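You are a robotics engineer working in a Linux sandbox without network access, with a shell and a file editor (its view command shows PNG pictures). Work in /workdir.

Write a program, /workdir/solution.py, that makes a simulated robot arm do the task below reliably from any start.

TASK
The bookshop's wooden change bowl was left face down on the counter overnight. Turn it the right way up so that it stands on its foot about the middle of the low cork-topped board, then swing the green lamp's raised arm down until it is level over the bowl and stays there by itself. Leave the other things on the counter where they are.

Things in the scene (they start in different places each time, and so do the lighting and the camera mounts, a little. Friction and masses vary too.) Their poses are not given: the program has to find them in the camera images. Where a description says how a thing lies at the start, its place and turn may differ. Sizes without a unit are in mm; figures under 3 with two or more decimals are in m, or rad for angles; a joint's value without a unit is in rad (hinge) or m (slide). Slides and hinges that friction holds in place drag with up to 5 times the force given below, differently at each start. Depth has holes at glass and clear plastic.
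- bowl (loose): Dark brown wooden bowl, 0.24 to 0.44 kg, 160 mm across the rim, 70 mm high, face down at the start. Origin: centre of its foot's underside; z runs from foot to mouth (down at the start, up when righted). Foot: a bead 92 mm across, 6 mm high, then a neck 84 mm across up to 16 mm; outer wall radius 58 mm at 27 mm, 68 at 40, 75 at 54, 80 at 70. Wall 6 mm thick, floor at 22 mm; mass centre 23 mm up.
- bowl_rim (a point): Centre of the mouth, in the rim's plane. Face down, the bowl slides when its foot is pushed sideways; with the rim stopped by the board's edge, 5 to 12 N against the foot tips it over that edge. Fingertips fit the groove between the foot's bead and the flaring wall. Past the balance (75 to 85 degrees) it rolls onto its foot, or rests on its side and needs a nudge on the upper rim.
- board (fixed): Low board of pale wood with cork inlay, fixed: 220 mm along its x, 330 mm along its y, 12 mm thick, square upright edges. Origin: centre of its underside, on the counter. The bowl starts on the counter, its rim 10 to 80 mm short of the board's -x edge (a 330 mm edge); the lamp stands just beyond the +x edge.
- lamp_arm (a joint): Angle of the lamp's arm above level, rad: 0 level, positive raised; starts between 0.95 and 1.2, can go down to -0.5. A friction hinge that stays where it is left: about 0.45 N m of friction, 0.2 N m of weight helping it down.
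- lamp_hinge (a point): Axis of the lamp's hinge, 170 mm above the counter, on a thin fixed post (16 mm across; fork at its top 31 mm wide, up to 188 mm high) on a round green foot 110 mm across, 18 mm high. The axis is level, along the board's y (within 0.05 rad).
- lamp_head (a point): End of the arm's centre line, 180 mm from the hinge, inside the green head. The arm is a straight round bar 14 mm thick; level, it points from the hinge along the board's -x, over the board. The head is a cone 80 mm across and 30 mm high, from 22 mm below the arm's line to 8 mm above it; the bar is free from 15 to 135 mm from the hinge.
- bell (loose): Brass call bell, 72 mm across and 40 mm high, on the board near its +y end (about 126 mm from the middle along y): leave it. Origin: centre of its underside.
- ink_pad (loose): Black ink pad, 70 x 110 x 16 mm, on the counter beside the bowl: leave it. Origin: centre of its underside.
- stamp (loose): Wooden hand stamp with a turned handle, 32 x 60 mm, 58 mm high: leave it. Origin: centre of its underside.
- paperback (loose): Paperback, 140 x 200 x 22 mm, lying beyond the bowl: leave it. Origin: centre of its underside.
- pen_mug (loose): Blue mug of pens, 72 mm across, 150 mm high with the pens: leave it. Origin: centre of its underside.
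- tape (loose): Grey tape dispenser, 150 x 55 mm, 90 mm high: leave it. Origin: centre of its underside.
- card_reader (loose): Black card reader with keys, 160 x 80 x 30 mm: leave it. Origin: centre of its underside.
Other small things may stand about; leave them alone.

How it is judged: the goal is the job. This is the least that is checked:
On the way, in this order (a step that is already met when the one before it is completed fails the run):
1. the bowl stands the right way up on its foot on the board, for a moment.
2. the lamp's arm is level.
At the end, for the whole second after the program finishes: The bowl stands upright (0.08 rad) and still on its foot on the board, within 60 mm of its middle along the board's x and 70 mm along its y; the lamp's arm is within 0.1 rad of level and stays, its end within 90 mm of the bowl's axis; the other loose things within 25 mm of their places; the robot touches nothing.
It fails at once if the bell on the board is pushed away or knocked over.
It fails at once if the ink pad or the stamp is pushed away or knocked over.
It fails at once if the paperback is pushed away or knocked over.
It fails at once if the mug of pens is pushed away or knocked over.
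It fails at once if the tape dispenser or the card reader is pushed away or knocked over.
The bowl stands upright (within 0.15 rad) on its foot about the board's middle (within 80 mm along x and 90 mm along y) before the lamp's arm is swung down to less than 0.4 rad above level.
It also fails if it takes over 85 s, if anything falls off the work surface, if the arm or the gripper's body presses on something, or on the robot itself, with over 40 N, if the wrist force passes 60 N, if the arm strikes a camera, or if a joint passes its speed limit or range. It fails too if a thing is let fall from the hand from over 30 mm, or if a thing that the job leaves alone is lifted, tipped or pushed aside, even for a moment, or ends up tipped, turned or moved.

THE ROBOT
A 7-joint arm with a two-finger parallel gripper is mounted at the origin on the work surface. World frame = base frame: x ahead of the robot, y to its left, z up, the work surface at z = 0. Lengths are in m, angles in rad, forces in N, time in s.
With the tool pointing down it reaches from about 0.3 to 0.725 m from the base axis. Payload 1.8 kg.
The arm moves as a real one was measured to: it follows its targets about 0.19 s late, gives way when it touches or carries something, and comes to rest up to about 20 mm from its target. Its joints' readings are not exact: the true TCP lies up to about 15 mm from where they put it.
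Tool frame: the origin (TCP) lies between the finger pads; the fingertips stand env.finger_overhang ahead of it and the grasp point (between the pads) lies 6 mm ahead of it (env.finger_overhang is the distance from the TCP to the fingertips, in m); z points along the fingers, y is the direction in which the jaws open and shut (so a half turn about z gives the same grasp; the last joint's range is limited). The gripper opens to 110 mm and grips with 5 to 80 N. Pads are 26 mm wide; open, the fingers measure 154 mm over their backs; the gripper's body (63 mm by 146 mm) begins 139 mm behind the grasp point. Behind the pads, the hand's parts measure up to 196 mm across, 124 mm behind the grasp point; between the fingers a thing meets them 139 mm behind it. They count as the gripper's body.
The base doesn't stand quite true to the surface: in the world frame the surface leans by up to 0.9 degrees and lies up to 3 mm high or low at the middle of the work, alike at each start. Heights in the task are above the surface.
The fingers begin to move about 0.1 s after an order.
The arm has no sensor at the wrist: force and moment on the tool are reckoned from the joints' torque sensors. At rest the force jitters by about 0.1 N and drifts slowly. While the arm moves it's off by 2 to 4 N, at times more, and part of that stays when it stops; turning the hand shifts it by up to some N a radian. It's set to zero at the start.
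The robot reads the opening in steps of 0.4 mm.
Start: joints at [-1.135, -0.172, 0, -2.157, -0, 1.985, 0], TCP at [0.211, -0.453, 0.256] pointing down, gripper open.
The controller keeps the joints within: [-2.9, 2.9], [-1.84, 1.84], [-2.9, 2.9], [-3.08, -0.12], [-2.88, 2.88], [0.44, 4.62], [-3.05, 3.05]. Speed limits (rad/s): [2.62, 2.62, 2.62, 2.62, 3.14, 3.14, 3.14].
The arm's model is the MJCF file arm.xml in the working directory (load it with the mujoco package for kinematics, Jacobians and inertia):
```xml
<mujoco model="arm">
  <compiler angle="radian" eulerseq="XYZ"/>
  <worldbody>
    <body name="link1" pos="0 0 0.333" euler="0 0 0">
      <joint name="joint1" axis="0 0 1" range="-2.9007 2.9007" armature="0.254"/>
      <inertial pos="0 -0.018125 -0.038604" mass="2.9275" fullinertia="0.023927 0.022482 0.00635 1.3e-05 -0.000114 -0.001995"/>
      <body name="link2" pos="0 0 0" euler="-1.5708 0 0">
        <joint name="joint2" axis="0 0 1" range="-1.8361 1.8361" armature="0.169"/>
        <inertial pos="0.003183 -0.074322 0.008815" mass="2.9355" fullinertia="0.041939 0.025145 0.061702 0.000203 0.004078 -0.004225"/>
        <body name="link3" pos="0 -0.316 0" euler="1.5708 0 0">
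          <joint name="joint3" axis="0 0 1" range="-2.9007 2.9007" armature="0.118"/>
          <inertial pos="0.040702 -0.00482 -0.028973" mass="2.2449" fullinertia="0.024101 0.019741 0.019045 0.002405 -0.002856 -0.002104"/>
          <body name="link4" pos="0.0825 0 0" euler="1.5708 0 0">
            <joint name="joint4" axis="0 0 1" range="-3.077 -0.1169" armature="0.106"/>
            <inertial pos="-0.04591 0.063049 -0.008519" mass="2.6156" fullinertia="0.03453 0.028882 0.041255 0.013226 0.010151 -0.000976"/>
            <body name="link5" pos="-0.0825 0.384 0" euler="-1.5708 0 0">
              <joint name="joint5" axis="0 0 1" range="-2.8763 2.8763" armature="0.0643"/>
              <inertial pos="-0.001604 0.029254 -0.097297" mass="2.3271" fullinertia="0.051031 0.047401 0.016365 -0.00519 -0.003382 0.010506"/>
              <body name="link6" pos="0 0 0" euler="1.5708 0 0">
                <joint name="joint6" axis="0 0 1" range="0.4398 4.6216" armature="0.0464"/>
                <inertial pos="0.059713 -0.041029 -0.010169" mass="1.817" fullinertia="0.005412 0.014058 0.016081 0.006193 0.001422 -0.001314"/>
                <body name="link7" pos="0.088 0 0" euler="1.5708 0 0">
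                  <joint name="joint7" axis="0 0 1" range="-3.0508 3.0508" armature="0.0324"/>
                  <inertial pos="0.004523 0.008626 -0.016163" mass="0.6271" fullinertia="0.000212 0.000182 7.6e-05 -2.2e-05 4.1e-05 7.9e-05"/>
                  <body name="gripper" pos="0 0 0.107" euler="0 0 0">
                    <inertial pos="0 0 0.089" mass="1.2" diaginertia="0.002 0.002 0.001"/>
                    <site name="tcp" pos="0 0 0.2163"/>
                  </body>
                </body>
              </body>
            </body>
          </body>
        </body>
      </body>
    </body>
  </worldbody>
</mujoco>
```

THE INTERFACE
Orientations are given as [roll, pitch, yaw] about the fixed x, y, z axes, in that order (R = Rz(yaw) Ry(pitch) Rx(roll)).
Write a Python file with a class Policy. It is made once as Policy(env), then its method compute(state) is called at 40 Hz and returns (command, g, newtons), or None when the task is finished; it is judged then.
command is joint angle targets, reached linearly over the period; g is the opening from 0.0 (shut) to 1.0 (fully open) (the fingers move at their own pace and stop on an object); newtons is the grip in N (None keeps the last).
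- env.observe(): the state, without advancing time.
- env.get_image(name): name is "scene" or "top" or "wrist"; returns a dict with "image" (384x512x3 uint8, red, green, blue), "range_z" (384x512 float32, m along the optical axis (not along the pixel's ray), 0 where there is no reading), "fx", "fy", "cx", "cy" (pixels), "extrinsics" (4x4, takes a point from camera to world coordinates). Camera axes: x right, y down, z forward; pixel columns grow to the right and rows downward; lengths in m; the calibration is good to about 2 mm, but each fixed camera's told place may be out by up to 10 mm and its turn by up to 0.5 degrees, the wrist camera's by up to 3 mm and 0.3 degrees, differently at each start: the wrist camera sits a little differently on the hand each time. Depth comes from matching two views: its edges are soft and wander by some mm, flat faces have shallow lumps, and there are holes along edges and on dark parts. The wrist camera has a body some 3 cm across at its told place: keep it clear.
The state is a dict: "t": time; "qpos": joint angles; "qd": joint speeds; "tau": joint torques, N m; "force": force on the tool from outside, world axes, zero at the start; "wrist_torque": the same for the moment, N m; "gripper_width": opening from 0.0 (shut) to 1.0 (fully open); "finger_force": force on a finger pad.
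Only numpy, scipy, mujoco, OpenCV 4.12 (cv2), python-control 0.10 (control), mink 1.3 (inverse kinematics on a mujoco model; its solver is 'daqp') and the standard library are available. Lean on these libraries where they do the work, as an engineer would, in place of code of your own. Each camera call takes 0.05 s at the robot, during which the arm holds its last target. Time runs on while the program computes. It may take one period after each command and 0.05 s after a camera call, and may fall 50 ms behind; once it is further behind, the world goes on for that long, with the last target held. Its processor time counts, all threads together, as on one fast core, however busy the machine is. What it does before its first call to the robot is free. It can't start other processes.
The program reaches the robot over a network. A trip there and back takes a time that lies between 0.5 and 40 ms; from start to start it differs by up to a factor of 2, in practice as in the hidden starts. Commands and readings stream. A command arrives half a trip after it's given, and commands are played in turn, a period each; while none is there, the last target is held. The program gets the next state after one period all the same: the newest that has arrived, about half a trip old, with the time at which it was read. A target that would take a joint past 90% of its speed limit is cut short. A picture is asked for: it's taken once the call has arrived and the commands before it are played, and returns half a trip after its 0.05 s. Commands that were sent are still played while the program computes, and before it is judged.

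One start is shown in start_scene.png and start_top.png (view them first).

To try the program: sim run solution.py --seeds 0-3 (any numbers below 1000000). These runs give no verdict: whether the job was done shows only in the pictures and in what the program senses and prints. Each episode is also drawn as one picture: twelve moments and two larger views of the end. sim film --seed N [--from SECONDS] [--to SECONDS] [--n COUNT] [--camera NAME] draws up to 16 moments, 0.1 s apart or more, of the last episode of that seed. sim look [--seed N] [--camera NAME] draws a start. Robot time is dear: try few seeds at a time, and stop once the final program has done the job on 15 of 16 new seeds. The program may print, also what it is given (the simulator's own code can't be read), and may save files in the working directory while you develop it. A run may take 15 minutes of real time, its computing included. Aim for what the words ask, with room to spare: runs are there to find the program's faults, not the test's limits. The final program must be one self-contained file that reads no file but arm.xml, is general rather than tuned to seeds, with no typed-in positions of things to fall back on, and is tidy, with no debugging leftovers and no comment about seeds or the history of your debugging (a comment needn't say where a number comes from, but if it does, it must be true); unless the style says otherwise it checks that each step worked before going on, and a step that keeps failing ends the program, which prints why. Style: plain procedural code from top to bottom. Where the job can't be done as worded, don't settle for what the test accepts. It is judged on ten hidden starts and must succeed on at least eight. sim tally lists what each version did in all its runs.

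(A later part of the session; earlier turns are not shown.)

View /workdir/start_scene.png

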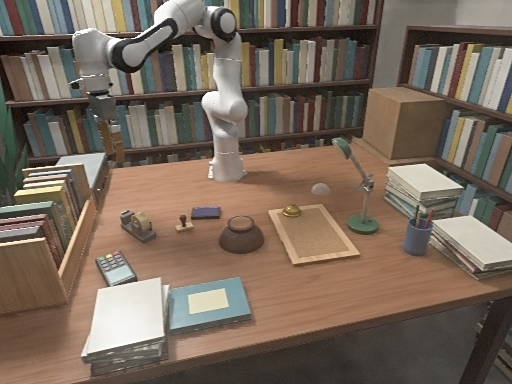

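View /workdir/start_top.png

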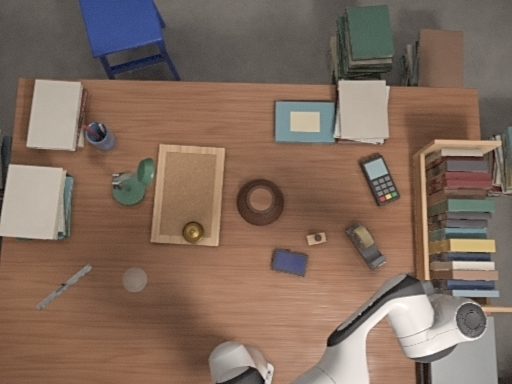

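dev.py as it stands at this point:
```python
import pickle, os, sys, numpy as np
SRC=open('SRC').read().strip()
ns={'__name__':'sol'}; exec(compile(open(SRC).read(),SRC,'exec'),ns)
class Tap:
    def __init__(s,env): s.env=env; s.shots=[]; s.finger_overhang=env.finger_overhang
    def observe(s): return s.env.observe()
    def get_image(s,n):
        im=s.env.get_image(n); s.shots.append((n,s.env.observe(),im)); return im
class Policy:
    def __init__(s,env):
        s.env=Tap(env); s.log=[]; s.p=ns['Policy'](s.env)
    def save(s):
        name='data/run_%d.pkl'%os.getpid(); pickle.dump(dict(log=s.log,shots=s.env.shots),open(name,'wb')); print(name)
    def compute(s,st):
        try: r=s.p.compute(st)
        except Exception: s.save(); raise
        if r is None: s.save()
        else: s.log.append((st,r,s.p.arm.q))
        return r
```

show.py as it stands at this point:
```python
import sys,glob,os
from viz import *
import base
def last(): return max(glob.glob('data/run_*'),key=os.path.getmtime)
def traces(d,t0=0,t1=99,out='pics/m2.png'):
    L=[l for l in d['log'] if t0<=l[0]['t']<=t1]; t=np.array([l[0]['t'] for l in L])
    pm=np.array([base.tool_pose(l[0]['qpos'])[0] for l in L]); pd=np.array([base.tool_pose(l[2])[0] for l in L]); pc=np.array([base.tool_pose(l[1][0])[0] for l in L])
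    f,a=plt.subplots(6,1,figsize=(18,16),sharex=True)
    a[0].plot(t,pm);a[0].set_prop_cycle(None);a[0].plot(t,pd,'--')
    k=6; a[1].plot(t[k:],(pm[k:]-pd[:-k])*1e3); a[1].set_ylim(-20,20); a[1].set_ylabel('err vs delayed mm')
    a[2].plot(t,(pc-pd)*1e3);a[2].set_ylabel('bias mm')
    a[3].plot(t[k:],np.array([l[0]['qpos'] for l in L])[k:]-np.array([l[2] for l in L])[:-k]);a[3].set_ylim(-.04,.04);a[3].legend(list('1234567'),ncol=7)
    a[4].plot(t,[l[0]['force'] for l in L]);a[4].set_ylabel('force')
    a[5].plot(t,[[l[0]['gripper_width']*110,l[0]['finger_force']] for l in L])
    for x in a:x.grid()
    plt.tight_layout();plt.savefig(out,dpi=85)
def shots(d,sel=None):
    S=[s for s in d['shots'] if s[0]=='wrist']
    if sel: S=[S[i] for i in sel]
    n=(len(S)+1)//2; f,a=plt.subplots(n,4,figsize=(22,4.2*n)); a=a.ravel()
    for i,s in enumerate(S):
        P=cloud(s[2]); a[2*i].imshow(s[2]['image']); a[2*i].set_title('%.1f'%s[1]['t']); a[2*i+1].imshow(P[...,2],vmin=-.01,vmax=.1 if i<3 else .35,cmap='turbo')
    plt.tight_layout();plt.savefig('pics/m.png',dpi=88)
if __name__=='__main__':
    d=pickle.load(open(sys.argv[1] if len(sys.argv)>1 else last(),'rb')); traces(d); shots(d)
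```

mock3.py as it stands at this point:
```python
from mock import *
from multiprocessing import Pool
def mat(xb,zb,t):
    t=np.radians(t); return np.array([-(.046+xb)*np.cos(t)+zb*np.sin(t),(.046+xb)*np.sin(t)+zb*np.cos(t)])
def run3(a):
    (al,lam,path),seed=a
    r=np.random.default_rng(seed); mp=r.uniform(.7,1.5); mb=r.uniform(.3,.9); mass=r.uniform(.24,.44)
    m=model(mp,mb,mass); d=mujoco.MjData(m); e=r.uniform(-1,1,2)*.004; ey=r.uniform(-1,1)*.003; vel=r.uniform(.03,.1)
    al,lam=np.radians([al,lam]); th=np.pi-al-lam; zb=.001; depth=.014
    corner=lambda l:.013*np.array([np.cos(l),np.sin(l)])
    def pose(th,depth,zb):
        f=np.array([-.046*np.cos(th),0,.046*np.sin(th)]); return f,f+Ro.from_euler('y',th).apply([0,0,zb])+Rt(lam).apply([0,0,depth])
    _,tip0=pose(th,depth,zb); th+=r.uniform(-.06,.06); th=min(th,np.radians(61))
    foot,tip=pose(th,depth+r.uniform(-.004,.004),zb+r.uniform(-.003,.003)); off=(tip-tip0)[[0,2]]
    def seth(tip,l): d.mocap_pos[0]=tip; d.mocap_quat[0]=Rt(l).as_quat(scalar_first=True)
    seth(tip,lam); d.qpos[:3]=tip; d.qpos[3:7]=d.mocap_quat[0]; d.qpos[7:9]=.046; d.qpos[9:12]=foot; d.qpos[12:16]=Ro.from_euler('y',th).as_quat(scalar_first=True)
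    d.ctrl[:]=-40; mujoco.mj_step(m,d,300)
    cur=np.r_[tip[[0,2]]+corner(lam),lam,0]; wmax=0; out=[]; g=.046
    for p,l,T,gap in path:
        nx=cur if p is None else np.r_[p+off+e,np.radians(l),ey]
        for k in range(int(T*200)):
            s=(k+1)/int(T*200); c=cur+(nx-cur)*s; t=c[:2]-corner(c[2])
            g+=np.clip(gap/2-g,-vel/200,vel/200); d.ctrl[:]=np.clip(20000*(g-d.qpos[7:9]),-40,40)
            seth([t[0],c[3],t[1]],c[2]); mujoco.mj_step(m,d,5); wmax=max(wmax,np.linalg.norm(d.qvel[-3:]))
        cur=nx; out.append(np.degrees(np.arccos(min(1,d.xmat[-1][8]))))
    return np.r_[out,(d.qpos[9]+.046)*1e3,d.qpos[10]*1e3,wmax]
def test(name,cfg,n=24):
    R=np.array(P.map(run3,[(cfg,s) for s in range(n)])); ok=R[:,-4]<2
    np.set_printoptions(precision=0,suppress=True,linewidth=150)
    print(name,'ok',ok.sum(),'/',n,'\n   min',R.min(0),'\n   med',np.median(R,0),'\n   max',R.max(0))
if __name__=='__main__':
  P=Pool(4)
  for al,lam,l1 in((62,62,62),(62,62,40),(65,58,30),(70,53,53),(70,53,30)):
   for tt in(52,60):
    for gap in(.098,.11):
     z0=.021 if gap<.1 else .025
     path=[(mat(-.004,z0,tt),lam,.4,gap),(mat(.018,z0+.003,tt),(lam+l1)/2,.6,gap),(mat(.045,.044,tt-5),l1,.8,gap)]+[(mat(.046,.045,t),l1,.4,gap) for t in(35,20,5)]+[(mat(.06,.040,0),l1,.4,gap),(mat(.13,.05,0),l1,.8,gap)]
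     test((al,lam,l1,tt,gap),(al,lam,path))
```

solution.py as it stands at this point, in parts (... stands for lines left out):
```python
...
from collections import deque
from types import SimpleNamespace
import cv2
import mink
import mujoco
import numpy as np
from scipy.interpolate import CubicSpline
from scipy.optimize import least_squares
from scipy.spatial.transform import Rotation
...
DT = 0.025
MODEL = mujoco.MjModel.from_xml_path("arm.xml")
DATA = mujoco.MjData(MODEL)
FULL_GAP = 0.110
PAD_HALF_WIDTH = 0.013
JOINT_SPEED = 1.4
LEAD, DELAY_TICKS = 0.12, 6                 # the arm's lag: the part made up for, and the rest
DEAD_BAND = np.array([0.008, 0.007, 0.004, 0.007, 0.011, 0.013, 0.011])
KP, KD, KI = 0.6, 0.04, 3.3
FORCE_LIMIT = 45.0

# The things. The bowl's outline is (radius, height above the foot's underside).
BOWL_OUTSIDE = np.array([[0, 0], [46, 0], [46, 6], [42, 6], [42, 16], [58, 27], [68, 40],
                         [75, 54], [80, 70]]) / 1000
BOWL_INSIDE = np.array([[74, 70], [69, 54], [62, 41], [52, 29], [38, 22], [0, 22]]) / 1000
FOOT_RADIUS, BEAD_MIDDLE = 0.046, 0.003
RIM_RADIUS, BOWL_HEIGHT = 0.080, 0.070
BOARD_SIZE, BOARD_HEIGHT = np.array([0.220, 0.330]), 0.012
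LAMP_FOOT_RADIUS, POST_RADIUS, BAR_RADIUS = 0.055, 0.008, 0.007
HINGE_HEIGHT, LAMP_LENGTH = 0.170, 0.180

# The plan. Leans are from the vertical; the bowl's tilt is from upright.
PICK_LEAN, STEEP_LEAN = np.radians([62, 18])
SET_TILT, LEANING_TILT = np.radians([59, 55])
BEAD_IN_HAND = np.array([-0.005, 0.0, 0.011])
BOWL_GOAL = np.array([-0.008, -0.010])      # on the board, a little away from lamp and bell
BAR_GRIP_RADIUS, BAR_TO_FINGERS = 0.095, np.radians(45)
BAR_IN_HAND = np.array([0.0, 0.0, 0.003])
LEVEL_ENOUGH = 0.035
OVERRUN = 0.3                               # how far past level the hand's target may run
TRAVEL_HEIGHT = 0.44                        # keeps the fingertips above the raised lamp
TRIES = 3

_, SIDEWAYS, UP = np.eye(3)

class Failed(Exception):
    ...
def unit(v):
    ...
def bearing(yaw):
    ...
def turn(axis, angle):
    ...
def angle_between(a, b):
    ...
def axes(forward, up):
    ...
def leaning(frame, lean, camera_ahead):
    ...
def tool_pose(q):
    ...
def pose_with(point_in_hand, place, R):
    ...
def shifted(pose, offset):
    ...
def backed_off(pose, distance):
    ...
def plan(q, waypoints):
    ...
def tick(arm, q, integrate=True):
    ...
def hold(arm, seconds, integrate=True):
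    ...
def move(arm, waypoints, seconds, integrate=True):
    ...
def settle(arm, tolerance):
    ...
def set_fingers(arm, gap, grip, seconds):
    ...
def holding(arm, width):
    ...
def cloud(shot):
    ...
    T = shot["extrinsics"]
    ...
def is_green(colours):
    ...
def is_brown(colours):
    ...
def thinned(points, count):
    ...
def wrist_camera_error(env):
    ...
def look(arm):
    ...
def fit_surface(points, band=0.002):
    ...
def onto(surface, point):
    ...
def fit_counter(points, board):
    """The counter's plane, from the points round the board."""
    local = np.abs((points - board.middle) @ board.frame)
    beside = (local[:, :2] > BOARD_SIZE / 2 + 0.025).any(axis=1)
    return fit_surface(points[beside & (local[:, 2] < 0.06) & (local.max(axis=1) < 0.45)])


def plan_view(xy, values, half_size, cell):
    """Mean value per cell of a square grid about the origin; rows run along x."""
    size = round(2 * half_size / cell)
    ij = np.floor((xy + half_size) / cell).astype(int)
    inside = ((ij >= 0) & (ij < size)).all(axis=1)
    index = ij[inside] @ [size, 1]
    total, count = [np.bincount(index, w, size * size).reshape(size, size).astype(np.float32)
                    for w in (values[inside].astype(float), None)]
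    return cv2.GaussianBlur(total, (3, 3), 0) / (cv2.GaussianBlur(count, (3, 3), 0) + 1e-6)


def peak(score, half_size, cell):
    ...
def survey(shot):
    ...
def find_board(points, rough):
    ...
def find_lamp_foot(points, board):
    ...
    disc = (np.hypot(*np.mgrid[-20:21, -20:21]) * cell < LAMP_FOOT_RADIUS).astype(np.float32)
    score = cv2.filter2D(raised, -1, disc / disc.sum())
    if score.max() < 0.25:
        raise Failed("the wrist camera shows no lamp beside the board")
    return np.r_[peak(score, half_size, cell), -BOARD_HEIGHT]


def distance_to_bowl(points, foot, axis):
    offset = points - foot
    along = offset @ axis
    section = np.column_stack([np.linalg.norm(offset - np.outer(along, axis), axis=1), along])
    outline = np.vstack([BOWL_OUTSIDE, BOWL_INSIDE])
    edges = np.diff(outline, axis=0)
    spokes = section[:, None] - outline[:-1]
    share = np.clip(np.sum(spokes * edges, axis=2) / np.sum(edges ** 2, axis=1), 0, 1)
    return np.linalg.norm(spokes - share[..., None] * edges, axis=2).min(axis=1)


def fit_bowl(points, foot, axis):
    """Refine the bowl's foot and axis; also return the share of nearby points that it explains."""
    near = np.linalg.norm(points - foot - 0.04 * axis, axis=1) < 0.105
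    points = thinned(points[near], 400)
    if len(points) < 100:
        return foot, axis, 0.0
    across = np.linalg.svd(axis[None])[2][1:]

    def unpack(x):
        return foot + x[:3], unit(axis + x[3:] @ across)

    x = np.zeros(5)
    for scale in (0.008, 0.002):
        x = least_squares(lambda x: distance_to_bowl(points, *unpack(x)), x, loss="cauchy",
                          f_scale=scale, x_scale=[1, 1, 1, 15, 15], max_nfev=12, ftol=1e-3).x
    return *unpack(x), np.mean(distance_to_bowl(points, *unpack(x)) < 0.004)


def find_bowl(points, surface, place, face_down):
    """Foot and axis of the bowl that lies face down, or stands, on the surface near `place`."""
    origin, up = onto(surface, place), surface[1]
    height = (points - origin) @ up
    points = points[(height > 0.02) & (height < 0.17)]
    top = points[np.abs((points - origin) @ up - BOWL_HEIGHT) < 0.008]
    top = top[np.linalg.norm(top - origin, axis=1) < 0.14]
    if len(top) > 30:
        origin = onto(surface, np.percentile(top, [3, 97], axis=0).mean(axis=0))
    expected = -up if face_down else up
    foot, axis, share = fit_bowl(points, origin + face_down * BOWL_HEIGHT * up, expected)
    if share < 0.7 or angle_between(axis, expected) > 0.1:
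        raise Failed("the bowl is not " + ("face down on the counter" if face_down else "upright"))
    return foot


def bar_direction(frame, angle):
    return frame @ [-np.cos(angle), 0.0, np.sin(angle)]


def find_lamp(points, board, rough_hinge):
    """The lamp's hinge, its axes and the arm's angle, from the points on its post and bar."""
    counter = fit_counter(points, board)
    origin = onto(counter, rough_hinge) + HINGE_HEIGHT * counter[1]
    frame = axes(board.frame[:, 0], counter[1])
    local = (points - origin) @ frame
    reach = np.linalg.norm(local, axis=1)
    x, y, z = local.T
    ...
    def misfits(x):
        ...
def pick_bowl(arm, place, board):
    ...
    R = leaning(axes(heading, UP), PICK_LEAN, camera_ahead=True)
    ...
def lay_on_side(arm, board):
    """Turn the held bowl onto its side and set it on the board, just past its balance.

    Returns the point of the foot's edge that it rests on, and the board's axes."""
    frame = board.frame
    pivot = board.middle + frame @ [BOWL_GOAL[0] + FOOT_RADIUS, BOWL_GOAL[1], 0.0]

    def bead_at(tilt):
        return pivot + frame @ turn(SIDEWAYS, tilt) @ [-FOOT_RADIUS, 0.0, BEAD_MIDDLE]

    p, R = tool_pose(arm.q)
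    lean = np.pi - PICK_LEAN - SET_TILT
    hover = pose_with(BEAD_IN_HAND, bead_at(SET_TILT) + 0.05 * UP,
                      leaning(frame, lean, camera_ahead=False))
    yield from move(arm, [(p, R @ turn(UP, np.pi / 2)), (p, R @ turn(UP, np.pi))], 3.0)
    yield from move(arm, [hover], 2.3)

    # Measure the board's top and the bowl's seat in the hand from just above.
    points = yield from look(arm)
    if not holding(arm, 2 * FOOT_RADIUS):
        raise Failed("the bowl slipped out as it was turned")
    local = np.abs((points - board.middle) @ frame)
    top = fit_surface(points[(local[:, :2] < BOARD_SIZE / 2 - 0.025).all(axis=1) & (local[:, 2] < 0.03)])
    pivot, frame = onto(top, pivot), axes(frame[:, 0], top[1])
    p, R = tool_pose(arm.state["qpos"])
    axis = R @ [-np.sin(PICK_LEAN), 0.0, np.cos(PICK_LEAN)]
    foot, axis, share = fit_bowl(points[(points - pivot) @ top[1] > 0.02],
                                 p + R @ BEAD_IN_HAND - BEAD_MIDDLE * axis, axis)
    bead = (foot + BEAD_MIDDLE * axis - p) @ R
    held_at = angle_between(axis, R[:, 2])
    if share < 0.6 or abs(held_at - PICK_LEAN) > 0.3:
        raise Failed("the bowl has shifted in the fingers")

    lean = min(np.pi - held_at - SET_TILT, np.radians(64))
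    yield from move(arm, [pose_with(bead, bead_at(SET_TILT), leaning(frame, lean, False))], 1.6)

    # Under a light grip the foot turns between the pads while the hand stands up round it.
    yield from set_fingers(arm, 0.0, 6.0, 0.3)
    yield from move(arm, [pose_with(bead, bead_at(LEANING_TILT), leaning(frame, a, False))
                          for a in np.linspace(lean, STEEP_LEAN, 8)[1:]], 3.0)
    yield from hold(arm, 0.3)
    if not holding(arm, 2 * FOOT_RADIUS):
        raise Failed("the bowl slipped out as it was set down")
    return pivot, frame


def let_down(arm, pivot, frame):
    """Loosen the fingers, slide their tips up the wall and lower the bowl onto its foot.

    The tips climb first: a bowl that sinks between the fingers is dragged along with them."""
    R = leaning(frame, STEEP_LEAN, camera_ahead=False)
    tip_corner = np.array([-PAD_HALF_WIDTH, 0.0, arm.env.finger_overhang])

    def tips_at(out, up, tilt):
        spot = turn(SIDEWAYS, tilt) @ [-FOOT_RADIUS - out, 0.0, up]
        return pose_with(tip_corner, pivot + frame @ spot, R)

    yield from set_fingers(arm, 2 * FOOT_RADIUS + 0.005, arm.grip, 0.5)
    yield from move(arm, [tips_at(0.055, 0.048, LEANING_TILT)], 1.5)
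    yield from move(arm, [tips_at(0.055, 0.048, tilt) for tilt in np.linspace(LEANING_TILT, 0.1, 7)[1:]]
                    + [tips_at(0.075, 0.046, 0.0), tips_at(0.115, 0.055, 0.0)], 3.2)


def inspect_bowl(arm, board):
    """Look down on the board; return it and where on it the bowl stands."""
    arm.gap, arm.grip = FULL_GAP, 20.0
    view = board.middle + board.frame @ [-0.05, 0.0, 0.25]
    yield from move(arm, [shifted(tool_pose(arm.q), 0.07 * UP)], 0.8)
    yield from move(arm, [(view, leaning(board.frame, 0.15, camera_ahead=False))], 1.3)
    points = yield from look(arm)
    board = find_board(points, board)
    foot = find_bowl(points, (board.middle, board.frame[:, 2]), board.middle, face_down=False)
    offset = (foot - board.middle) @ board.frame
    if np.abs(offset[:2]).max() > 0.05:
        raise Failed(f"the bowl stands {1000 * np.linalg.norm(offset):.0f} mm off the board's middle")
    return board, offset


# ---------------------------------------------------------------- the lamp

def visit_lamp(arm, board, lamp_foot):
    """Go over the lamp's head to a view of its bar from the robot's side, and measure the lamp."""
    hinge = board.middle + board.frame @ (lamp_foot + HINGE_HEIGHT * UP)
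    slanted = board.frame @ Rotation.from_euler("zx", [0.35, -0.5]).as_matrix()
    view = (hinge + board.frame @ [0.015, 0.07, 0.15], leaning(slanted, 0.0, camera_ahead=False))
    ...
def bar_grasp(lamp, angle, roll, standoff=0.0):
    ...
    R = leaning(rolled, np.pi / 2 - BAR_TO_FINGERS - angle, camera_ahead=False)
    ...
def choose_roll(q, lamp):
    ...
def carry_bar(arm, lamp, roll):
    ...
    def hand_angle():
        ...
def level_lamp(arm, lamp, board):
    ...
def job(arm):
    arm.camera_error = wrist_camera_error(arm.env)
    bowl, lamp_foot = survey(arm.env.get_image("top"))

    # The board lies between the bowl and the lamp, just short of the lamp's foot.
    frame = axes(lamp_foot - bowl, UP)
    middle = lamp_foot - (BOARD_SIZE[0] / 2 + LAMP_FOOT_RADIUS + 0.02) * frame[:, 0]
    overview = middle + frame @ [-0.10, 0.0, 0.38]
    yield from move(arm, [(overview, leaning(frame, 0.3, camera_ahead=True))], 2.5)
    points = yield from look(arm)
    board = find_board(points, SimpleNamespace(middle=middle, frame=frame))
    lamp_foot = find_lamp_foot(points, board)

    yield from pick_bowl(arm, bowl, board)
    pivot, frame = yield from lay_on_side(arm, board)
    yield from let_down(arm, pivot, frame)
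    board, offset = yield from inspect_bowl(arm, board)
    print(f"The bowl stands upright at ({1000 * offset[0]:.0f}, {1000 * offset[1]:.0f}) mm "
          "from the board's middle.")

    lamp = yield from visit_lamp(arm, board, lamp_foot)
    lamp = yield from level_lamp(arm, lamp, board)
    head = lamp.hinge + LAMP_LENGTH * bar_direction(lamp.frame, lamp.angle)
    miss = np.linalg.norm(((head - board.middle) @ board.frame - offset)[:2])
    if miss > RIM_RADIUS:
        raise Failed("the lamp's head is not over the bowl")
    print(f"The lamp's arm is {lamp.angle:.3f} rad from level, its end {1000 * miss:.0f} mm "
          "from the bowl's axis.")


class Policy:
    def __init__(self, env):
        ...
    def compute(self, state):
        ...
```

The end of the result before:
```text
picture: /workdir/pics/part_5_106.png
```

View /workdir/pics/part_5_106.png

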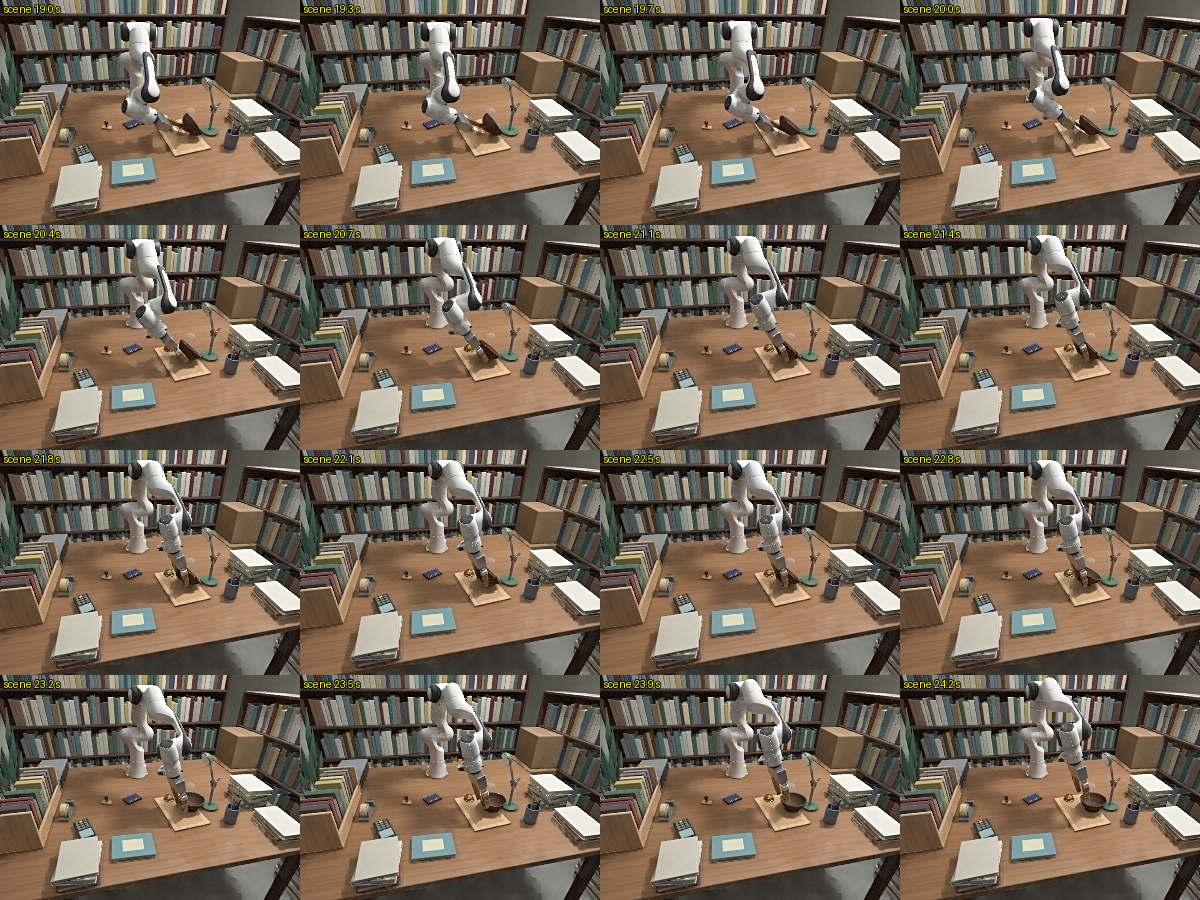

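```bash
cd /workdir; python - <<'E'
s=open('solution.py').read()
s=s.replace('''    lean = min(np.pi - held_at''','''    print('bead',bead.round(4),np.degrees(held_at),share,top[1].round(3))
    def probe(tag):
        P = yield from look(arm)
        local = np.abs((P - board.middle) @ frame)
        t = fit_surface(P[(local[:, :2] < BOARD_SIZE / 2 - 0.025).all(axis=1) & (local[:, 2] < 0.03)])
        p, R = tool_pose(arm.state["qpos"])
        ax = frame @ [np.sin(.9),0,np.cos(.9)]
        f, ax, sh = fit_bowl(P[(P - t[0]) @ t[1] > 0.012], p + R @ bead - BEAD_MIDDLE * ax, ax)
        print(tag,'t %.1f plane moved %.4f'%(arm.state['t'],(t[0]-pivot)@t[1]),'bead h %.4f'%((p+R@bead-t[0])@t[1]),'tilt %.1f share %.2f'%(np.degrees(angle_between(ax,t[1])),sh),((f+.003*ax-p)@R).round(4),'foot h %.4f'%((f-t[0])@t[1]))
    lean = min(np.pi - held_at''')
s=s.replace('''    # Under a light grip''','''    yield from probe('down')
    # Under a light grip''').replace('''    yield from hold(arm, 0.3)
    if not holding''','''    yield from probe('steep')
    if not holding''').replace('''    yield from move(arm, [tips_at(0.055, 0.048, LEANING_TILT)], 1.5)
''','''    yield from move(arm, [tips_at(0.055, 0.048, LEANING_TILT)], 1.5)
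    raise Failed('probe end')
''')
open('probe.py','w').write(s)
E
echo probe.py > SRC; rm data/run_*; sim run dev.py --seeds 106-106; python -c "
from show import *
traces(pickle.load(open(last(),'rb')),15,27)"
```

View /workdir/pics/m2.png

```text
seed 106: ran (25.75 s, 0.25 s of it while the program computed)
  peaks (forces smoothed over 0.04 s; joint_speed as a share of its limit): {'wrist_N': 5.11, 'joint_speed': 0.45}
  printed:
    bead [-0.0037 -0.0011  0.0106] 62.49433801062996 0.9575 [-0.032  0.007  0.999]
    down t 18.8 plane moved 0.0003 bead h 0.0457 tilt 59.9 share 0.98 [-0.0008 -0.0001  0.017 ] foot h 0.0384
    steep t 22.3 plane moved 0.0041 bead h 0.0370 tilt 37.0 share 0.99 [-0.0107 -0.0003  0.014 ] foot h 0.0336
    Stopped at 24.4 s: probe end
    data/run_28189.pkl
seed 106 drawn, picture: /workdir/pics/film_30_106.png
1 run
```

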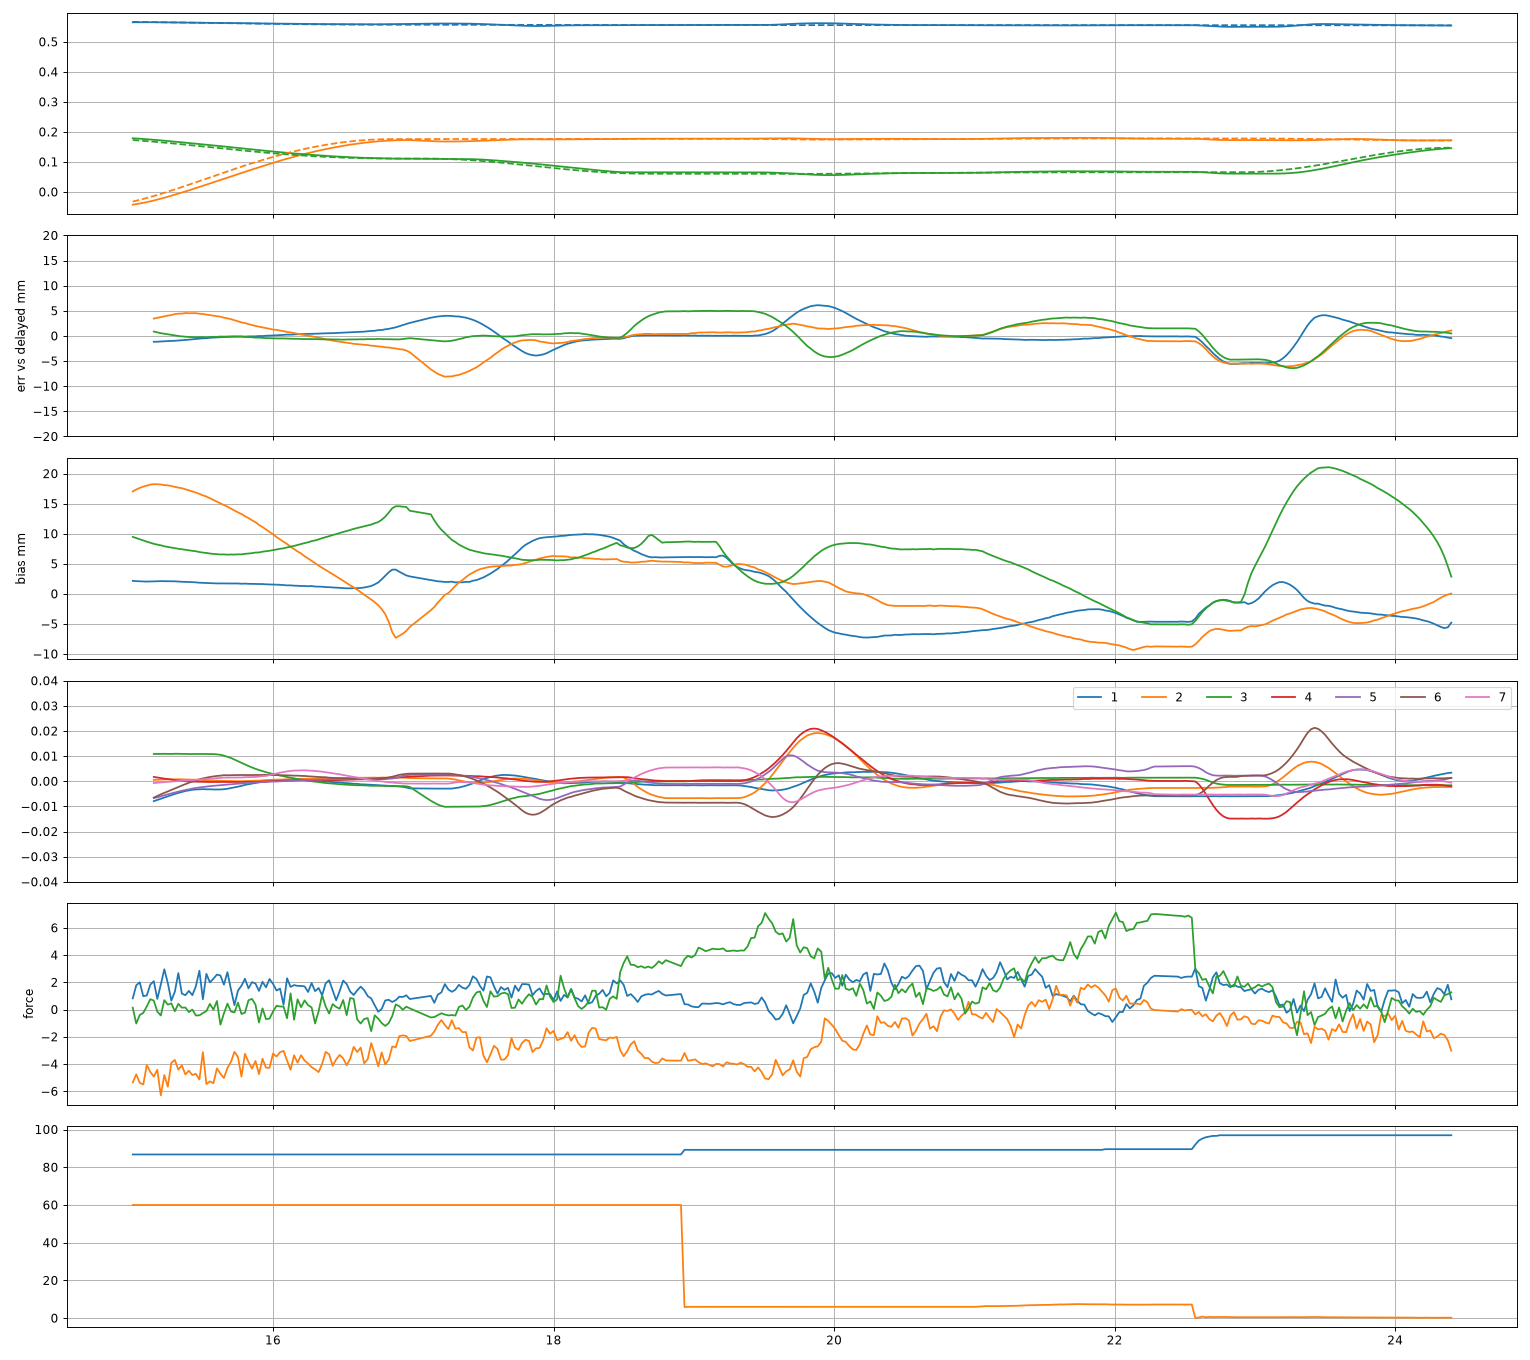

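```bash
cd /workdir; cp data/run_28189.pkl data/p106.pkl; python - <<'E'
import pickle, matplotlib; matplotlib.use('Agg'); import matplotlib.pyplot as plt
from solution import *
S=pickle.load(open('data/p106.pkl','rb'))['shots']; mk=lambda i:SimpleNamespace(get_image=lambda n:S[i][2],observe=lambda:S[i][1]); ce=wrist_camera_error(mk(0)); print(ce)
f,a=plt.subplots(2,3,figsize=(21,14))
for k,i in enumerate((4,5,6)):
    p,R=tool_pose(S[i][1]['qpos']); P=cloud(S[i][2])[0]-R@ce; Q=(P-p)@R; s=(abs(Q[:,1])<.006)&(np.linalg.norm(Q,axis=1)<.15)
    W=(P[s]-p); hd=unit(np.r_[R[:2,2],0]); a[0,k].plot(W@hd*1e3,W[:,2]*1e3,'.',ms=2); a[0,k].set_aspect(1); a[0,k].grid(); a[1,k].imshow(S[i][2]['image'])
    for b,al in (([-.0037,0,.0106],62.5),([-.0008,0,.017],62.5)) if k<2 else (([-.0037,0,.0106],114),([-.0107,0,.014],125)):
        al=np.radians(al); ax=R@[-np.sin(al),0,np.cos(al)]; rad=R@[np.cos(al),0,np.sin(al)]; o=np.vstack([BOWL_OUTSIDE[::-1]*[-1,1],BOWL_OUTSIDE]); w=R@b+np.outer(o[:,0],rad)+np.outer(o[:,1]-.003,ax); a[0,k].plot(w@hd*1e3,w[:,2]*1e3,lw=.8)
plt.tight_layout(); plt.savefig('pics/m.png',dpi=88)
E
```

View /workdir/pics/m.png

```text
[-6.73527753e-04 -7.76831984e-05  0.00000000e+00]
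```

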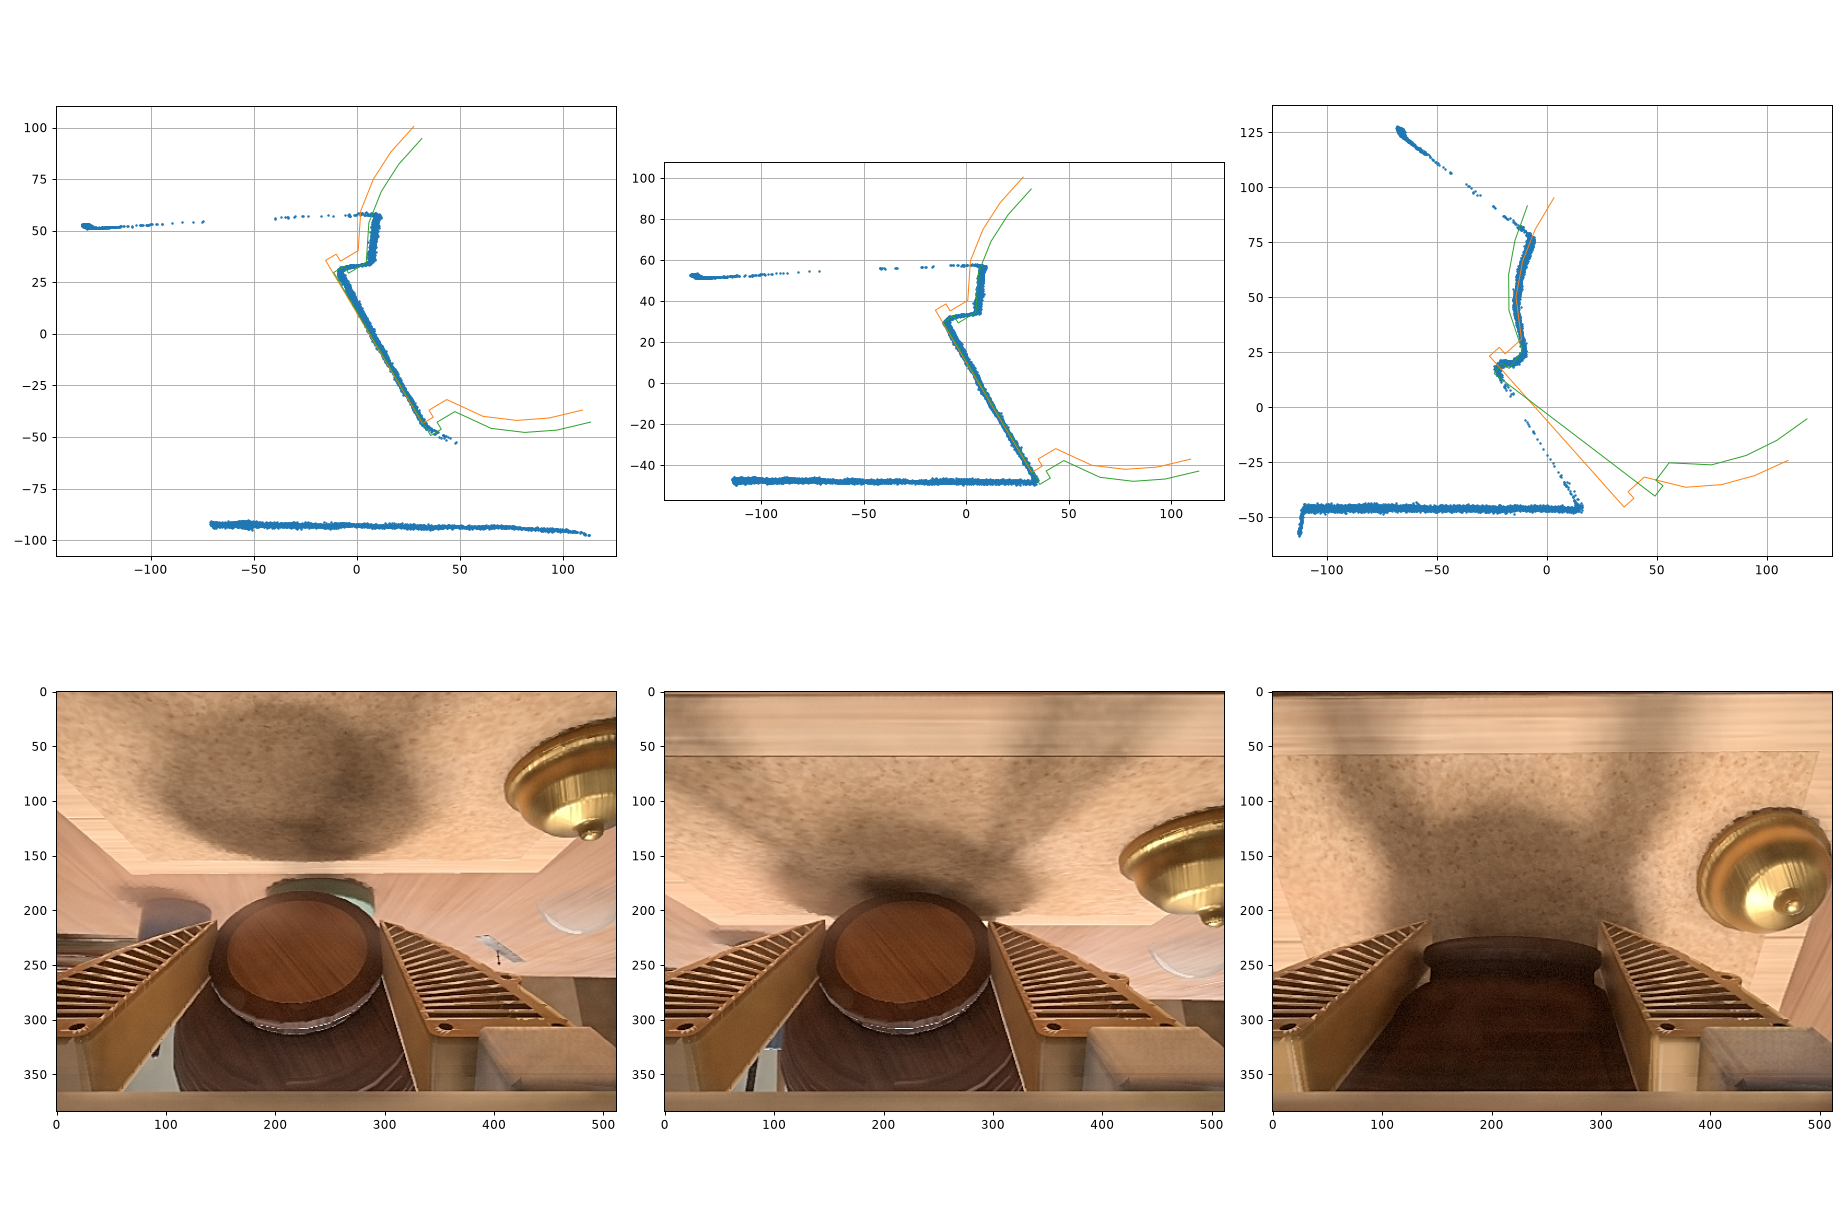

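```bash
cd /workdir; python - <<'E'
s=open('solution.py').read()
s=s.replace("def distance_to_bowl(points, foot, axis):","def distance_to_bowl(points, outline, foot, axis):").replace("    outline = np.vstack([BOWL_OUTSIDE, BOWL_INSIDE])\n","")
s=s.replace("def fit_bowl(points, foot, axis):\n    \"\"\"Refine the bowl's foot and axis; also return the share of nearby points that it explains.\"\"\"",
"def fit_bowl(points, outline, foot, axis):\n    \"\"\"Refine the bowl's foot and axis; also return the share of nearby points that it explains.\n\n    The outline is that of the side in view, so that one face of the wall is not taken for the other.\"\"\"")
s=s.replace("distance_to_bowl(points, *unpack(x))","distance_to_bowl(points, outline, *unpack(x))")
s=s.replace("BOWL_INSIDE = np.array([[74, 70],","BOWL_INSIDE = np.array([[80, 70], [74, 70],")
s=s.replace('''    expected = -up if face_down else up
    foot, axis, share = fit_bowl(points, origin''','''    outline, expected = (BOWL_OUTSIDE, -up) if face_down else (BOWL_INSIDE, up)
    foot, axis, share = fit_bowl(points, outline, origin''')
s=s.replace("fit_bowl(points[(points - pivot) @ top[1] > 0.02],\n","fit_bowl(points[(points - pivot) @ top[1] > 0.02], BOWL_OUTSIDE,\n")
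open('solution.py','w').write(s)
E
cat > t3.py <<'E'
import pickle
from solution import *
import solution as M
np.set_printoptions(precision=4,suppress=True,linewidth=150)
for f in ('data/p106.pkl','data/s4.pkl'):
    S=pickle.load(open(f,'rb'))['shots']; print(f)
    mk=lambda i:SimpleNamespace(get_image=lambda n:S[i][2],observe=lambda:S[i][1]); ce=wrist_camera_error(mk(0))
    def pts(i):
        q=S[i][1]['qpos']; st=dict(S[i][1],force=np.zeros(3)); g=look(SimpleNamespace(env=mk(i),state=st,q=q,bias=np.zeros(7),gap=.11,grip=1,recent=deque([(q,0*q)],1),camera_error=ce))
        try:
            while 1: next(g)
        except StopIteration as e: return e.value
    bowl,lf=survey(S[1][2]); fr=axes(lf-bowl,UP); b=find_board(pts(2),SimpleNamespace(middle=lf-.185*fr[:,0],frame=fr))
    P=pts(3); c=fit_counter(P,b); ft=find_bowl(P,c,bowl,True); print(' pre',ft)
    Pb=P[(P-c[0])@c[1]>.02]; r=np.random.default_rng(0)
    both=np.vstack([BOWL_OUTSIDE,BOWL_INSIDE[1:]])
    for o in (both,BOWL_OUTSIDE):
        F=np.array([fit_bowl(Pb,o,ft+r.normal(size=3)*[.01,.01,.002],-c[1])[0] for _ in range(12)]); print('   ',(F-ft).mean(0),F.std(0))
    P=pts(4); p,R=tool_pose(S[4][1]['qpos']); ax=R@[-np.sin(PICK_LEAN),0,np.cos(PICK_LEAN)]; P=P[P[:,2]>.04]
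    for o in (both,BOWL_OUTSIDE):
        F=[fit_bowl(P,o,p+R@BEAD_IN_HAND+r.normal(size=3)*.003,ax) for _ in range(12)]; B=np.array([np.r_[(f+.003*a-p)@R,np.degrees(angle_between(a,R[:,2])),s] for f,a,s in F]); print(' hand',B.mean(0),B.std(0))
    if 's4' in f:
        P=pts(5); b=find_board(P,b); ft=find_bowl(P,(b.middle,b.frame[:,2]),b.middle,False); print((ft-b.middle)@b.frame, fit_bowl(P[(P-b.middle)@b.frame[:,2]>.02],BOWL_INSIDE,ft,b.frame[:,2]),b.frame[:,2])
E
python t3.py
```

```text
data/p106.pkl
 pre [ 0.5754 -0.0491  0.074 ]
    [-0.0017 -0.0003  0.0002] [0.0022 0.0014 0.0003]
    [-0.0004  0.0006 -0.    ] [0.0006 0.0003 0.0001]
 hand [-0.0025 -0.0001  0.0159 61.3154  0.9683] [0.0011 0.0023 0.0021 0.6142 0.0074]
 hand [-0.0016  0.0001  0.0177 60.6911  0.9742] [0.0001 0.0003 0.0001 0.1061 0.0037]
data/s4.pkl
 pre [0.4898 0.0061 0.0718]
    [-0.0004 -0.0013  0.0002] [0.002  0.0016 0.0002]
    [ 0.001  -0.0004  0.    ] [0.0004 0.0003 0.0001]
 hand [ 0.0001  0.0013  0.0137 59.7441  0.9428] [0.0077 0.0033 0.0047 5.3214 0.0836]
 hand [-0.0023  0.0001  0.0146 61.1359  0.9728] [0.0001 0.0004 0.0001 0.0801 0.0036]
[ 0.0076 -0.0071  0.0003] (array([0.556 , 0.2145, 0.0223]), array([-0.0125,  0.0327,  0.9994]), np.float64(0.9420654911838791)) [-0.0372  0.0006  0.9993]
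```

```bash
cd /workdir; python - <<'E'
s=open('solution.py').read()
s=s.replace("np.array([-0.005, 0.0, 0.011])","np.array([-0.006, 0.0, 0.009])").replace("np.radians([59, 55])","np.radians([59, 57])")
a=s.index("    top = points[np.abs((points - origin) @ up - BOWL_HEIGHT)"); b=s.index("    outline, expected")
s=s[:a]+'''    outline_placeholder'''+s[b:]
a=s.index("def find_bowl"); b=s.index("def bar_direction")
s=s[:a]+'''def find_bowl(points, surface, place, face_down):
    """The foot of the bowl that lies face down, or stands, on the surface near `place`."""
    origin, up = onto(surface, place), surface[1]
    frame = axes(SIDEWAYS, up)
    local = (points - origin) @ frame
    near = (local[:, 2] > 0.02) & (local[:, 2] < 0.09)

    # Its highest part is the foot's disc or the rim's ring.
    half_size, cell = 0.18, 0.003
    highest = plan_view(local[near, :2], abs(local[near, 2] - BOWL_HEIGHT) < 0.01, half_size, cell)
    radius = np.hypot(*np.mgrid[-28:29, -28:29]) * cell
    shape = radius < FOOT_RADIUS if face_down else abs(radius - RIM_RADIUS + 0.004) < 0.004
    score = cv2.filter2D(highest, -1, shape.astype(np.float32), borderType=cv2.BORDER_CONSTANT)
    foot = origin + frame @ np.r_[peak(score, half_size, cell), face_down * BOWL_HEIGHT]

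    outline, expected = (BOWL_OUTSIDE, -up) if face_down else (BOWL_INSIDE, up)
    foot, axis, share = fit_bowl(points[near], outline, foot, expected)
    if share < 0.7 or angle_between(axis, expected) > 0.15:
        raise Failed("the bowl is not " + ("face down on the counter" if face_down else "upright"))
    return foot


'''+s[b:]
s=s.replace('''def plan_view(''','''def fit_board_top(points, board):
    local = np.abs((points - board.middle) @ board.frame)
    inside = (local[:, :2] < BOARD_SIZE / 2 - 0.025).all(axis=1)
    return fit_surface(points[inside & (local[:, 2] < 0.03)])


def plan_view(''',1)
a=s.index("    local = np.abs((points - board.middle) @ frame)\n    top ="); b=s.index("    pivot, frame = onto(top, pivot)")
s=s[:a]+"    top = fit_board_top(points, board)\n"+s[b:]
a=s.index("    lean = min(np.pi - held_at"); b=s.index("    return pivot, frame")
s=s[:a]+'''    # Under a light grip the foot turns between the pads while the hand stands up round it.
    lean = min(np.pi - held_at - SET_TILT, np.radians(64))
    place = bead_at(SET_TILT) + 0.002 * UP
    yield from move(arm, [pose_with(bead, place, leaning(frame, lean, camera_ahead=False))], 1.8)
    yield from set_fingers(arm, 0.0, 6.0, 0.3)
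    yield from move(arm, [pose_with(bead, place, leaning(frame, angle, camera_ahead=False))
                          for angle in np.linspace(lean, STEEP_LEAN, 8)[1:]], 3.5)

    # The hand's height now sets the tilt. A bowl that leans too far slides away like a ladder.
    pivot = onto(fit_board_top((yield from look(arm)), board), pivot)
    yield from move(arm, [pose_with(bead, bead_at(LEANING_TILT), tool_pose(arm.q)[1])], 0.6)
    yield from settle(arm, 0.002)
    if not holding(arm, 2 * FOOT_RADIUS):
        raise Failed("the bowl slipped out as it was set down")
'''+s[b:]
a=s.index("def inspect_bowl"); b=s.index("# ---------------------------------------------------------------- the lamp")
s=s[:a]+'''def slide_to_goal(arm, board, offset):
    """Pinch the upright bowl's rim on the side away from the lamp and slide it to its place."""
    R = leaning(board.frame, 0.38, camera_ahead=False) @ turn(UP, -np.pi / 2)
    wall = board.middle + board.frame @ (offset + [-0.073, 0.0, 0.058])
    grasp = pose_with(np.array([0.0, 0.0, 0.010]), wall, R)
    arm.gap = 0.045
    yield from move(arm, [backed_off(grasp, 0.06)], 1.8)
    yield from move(arm, [grasp], 1.0)
    yield from settle(arm, 0.003)
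    yield from set_fingers(arm, 0.0, 15.0, 0.5)
    if holding(arm, BOWL_WALL + 0.002):
        grasp = shifted(grasp, board.frame[:, :2] @ (BOWL_GOAL - offset[:2]))
        yield from move(arm, [grasp], 1.8)
    yield from set_fingers(arm, 0.045, 15.0, 0.5)
    yield from move(arm, [backed_off(grasp, 0.06)], 0.9)


def centre_bowl(arm, board):
    """See that the bowl stands in the board's middle; return the board and the bowl's place on it."""
    for tries_left in reversed(range(TRIES)):
        arm.gap, arm.grip = FULL_GAP, 20.0
        view = board.middle + board.frame @ [-0.05, 0.0, 0.25]
        yield from move(arm, [(view, leaning(board.frame, 0.15, camera_ahead=False))], 1.3)
        points = yield from look(arm)
        board = find_board(points, board)
        foot = find_bowl(points, (board.middle, board.frame[:, 2]), board.middle, face_down=False)
        offset = (foot - board.middle) @ board.frame
        if np.abs(offset[:2]).max() < CENTRAL_ENOUGH:
            return board, offset
        if tries_left:
            print(f"The bowl is {1000 * np.linalg.norm(offset):.0f} mm off the middle; sliding it.")
            yield from slide_to_goal(arm, board, offset)
    raise Failed(f"the bowl stays {1000 * np.linalg.norm(offset):.0f} mm off the board's middle")


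'''+s[b:]
s=s.replace("tips_at(0.115, 0.055, 0.0)], 3.2)\n","tips_at(0.115, 0.055, 0.0)], 3.2)\n    yield from move(arm, [shifted(tool_pose(arm.q), 0.07 * UP)], 0.8)\n")
s=s.replace("inspect_bowl","centre_bowl").replace("RIM_RADIUS, BOWL_HEIGHT = 0.080, 0.070","RIM_RADIUS, BOWL_HEIGHT, BOWL_WALL = 0.080, 0.070, 0.006").replace("LEVEL_ENOUGH = 0.035","CENTRAL_ENOUGH, LEVEL_ENOUGH = 0.03, 0.035")
s=s.replace("    if holding(arm, BOWL_WALL + 0.002):","    if arm.state[\"finger_force\"] > 5 and holding(arm, BOWL_WALL + 0.002):")
open('solution.py','w').write(s)
p=s.replace("[BOWL_GOAL[0] + FOOT_RADIUS, BOWL_GOAL[1], 0.0]","[0.04 + FOOT_RADIUS, -0.035, 0.0]")
p=p.replace("    # Under a light grip","    print('bead',bead.round(4),np.degrees(held_at),share)\n    # Under a light grip").replace("    pivot = onto(fit_board_top(","    p0=pivot\n    pivot = onto(fit_board_top(").replace("    yield from settle(arm, 0.002)\n","    yield from settle(arm, 0.002)\n    print('drift',pivot-p0)\n")
open('probe.py','w').write(p)
E
sed -i 's/^    P=pts(4).*/&/; /both/d; /F=np.array/d; /F=\[fit/d' t3.py; python t3.py; python - <<'E'
from solution import *
q=np.array([.15,0,0,-2.2,.2,2.2,1.5]); fr=axes(SIDEWAYS,UP); m=np.array([.5,.15,.02]); q=plan(q,[(m+[0,-.05,.25],leaning(fr,.15,False))])[-1]
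for a in (1,-1): print(q.round(2),plan(q,[(m+[0,-.05,.1],leaning(fr,.38,False)@turn(UP,a*np.pi/2))])[-1].round(2)) if a<0 else None
E
sed -e 's/mb=r.uniform(.3,.9)/mb=r.uniform(.15,.3)/' mock3.py > mock3l.py; sed -e 's/mock3/mock3l/g; s/.001,55/.001,57/; s/(59,55)/(57,)/' mock5.py > mock6.py; python mock6.py
```

```text
data/p106.pkl
 pre [ 0.575  -0.0483  0.074 ]
data/s4.pkl
 pre [0.4905 0.0058 0.0717]
[ 0.0078 -0.0072  0.0003] (array([0.5557, 0.2146, 0.0223]), array([-0.0094,  0.0318,  0.9995]), np.float64(0.9496221662468514)) [-0.0372  0.0006  0.9993]
[ 0.11 -0.17 -0.   -2.13  0.16  1.97  1.62] [ 0.02  0.02 -0.   -2.34  0.52  2.3  -0.35]
57 ok 200 / 200 
   min [44. 44. 27.  0.  0.  0.  0.  0.  0.  2. -5.  1.] 
   med [57. 56. 52. 55. 38. 15.  1.  0.  0. 10.  0.  2.] 
   max [ 63.  62.  57.  57.  39.  17.   2.   1.   0. 102.   4.   9.]
```

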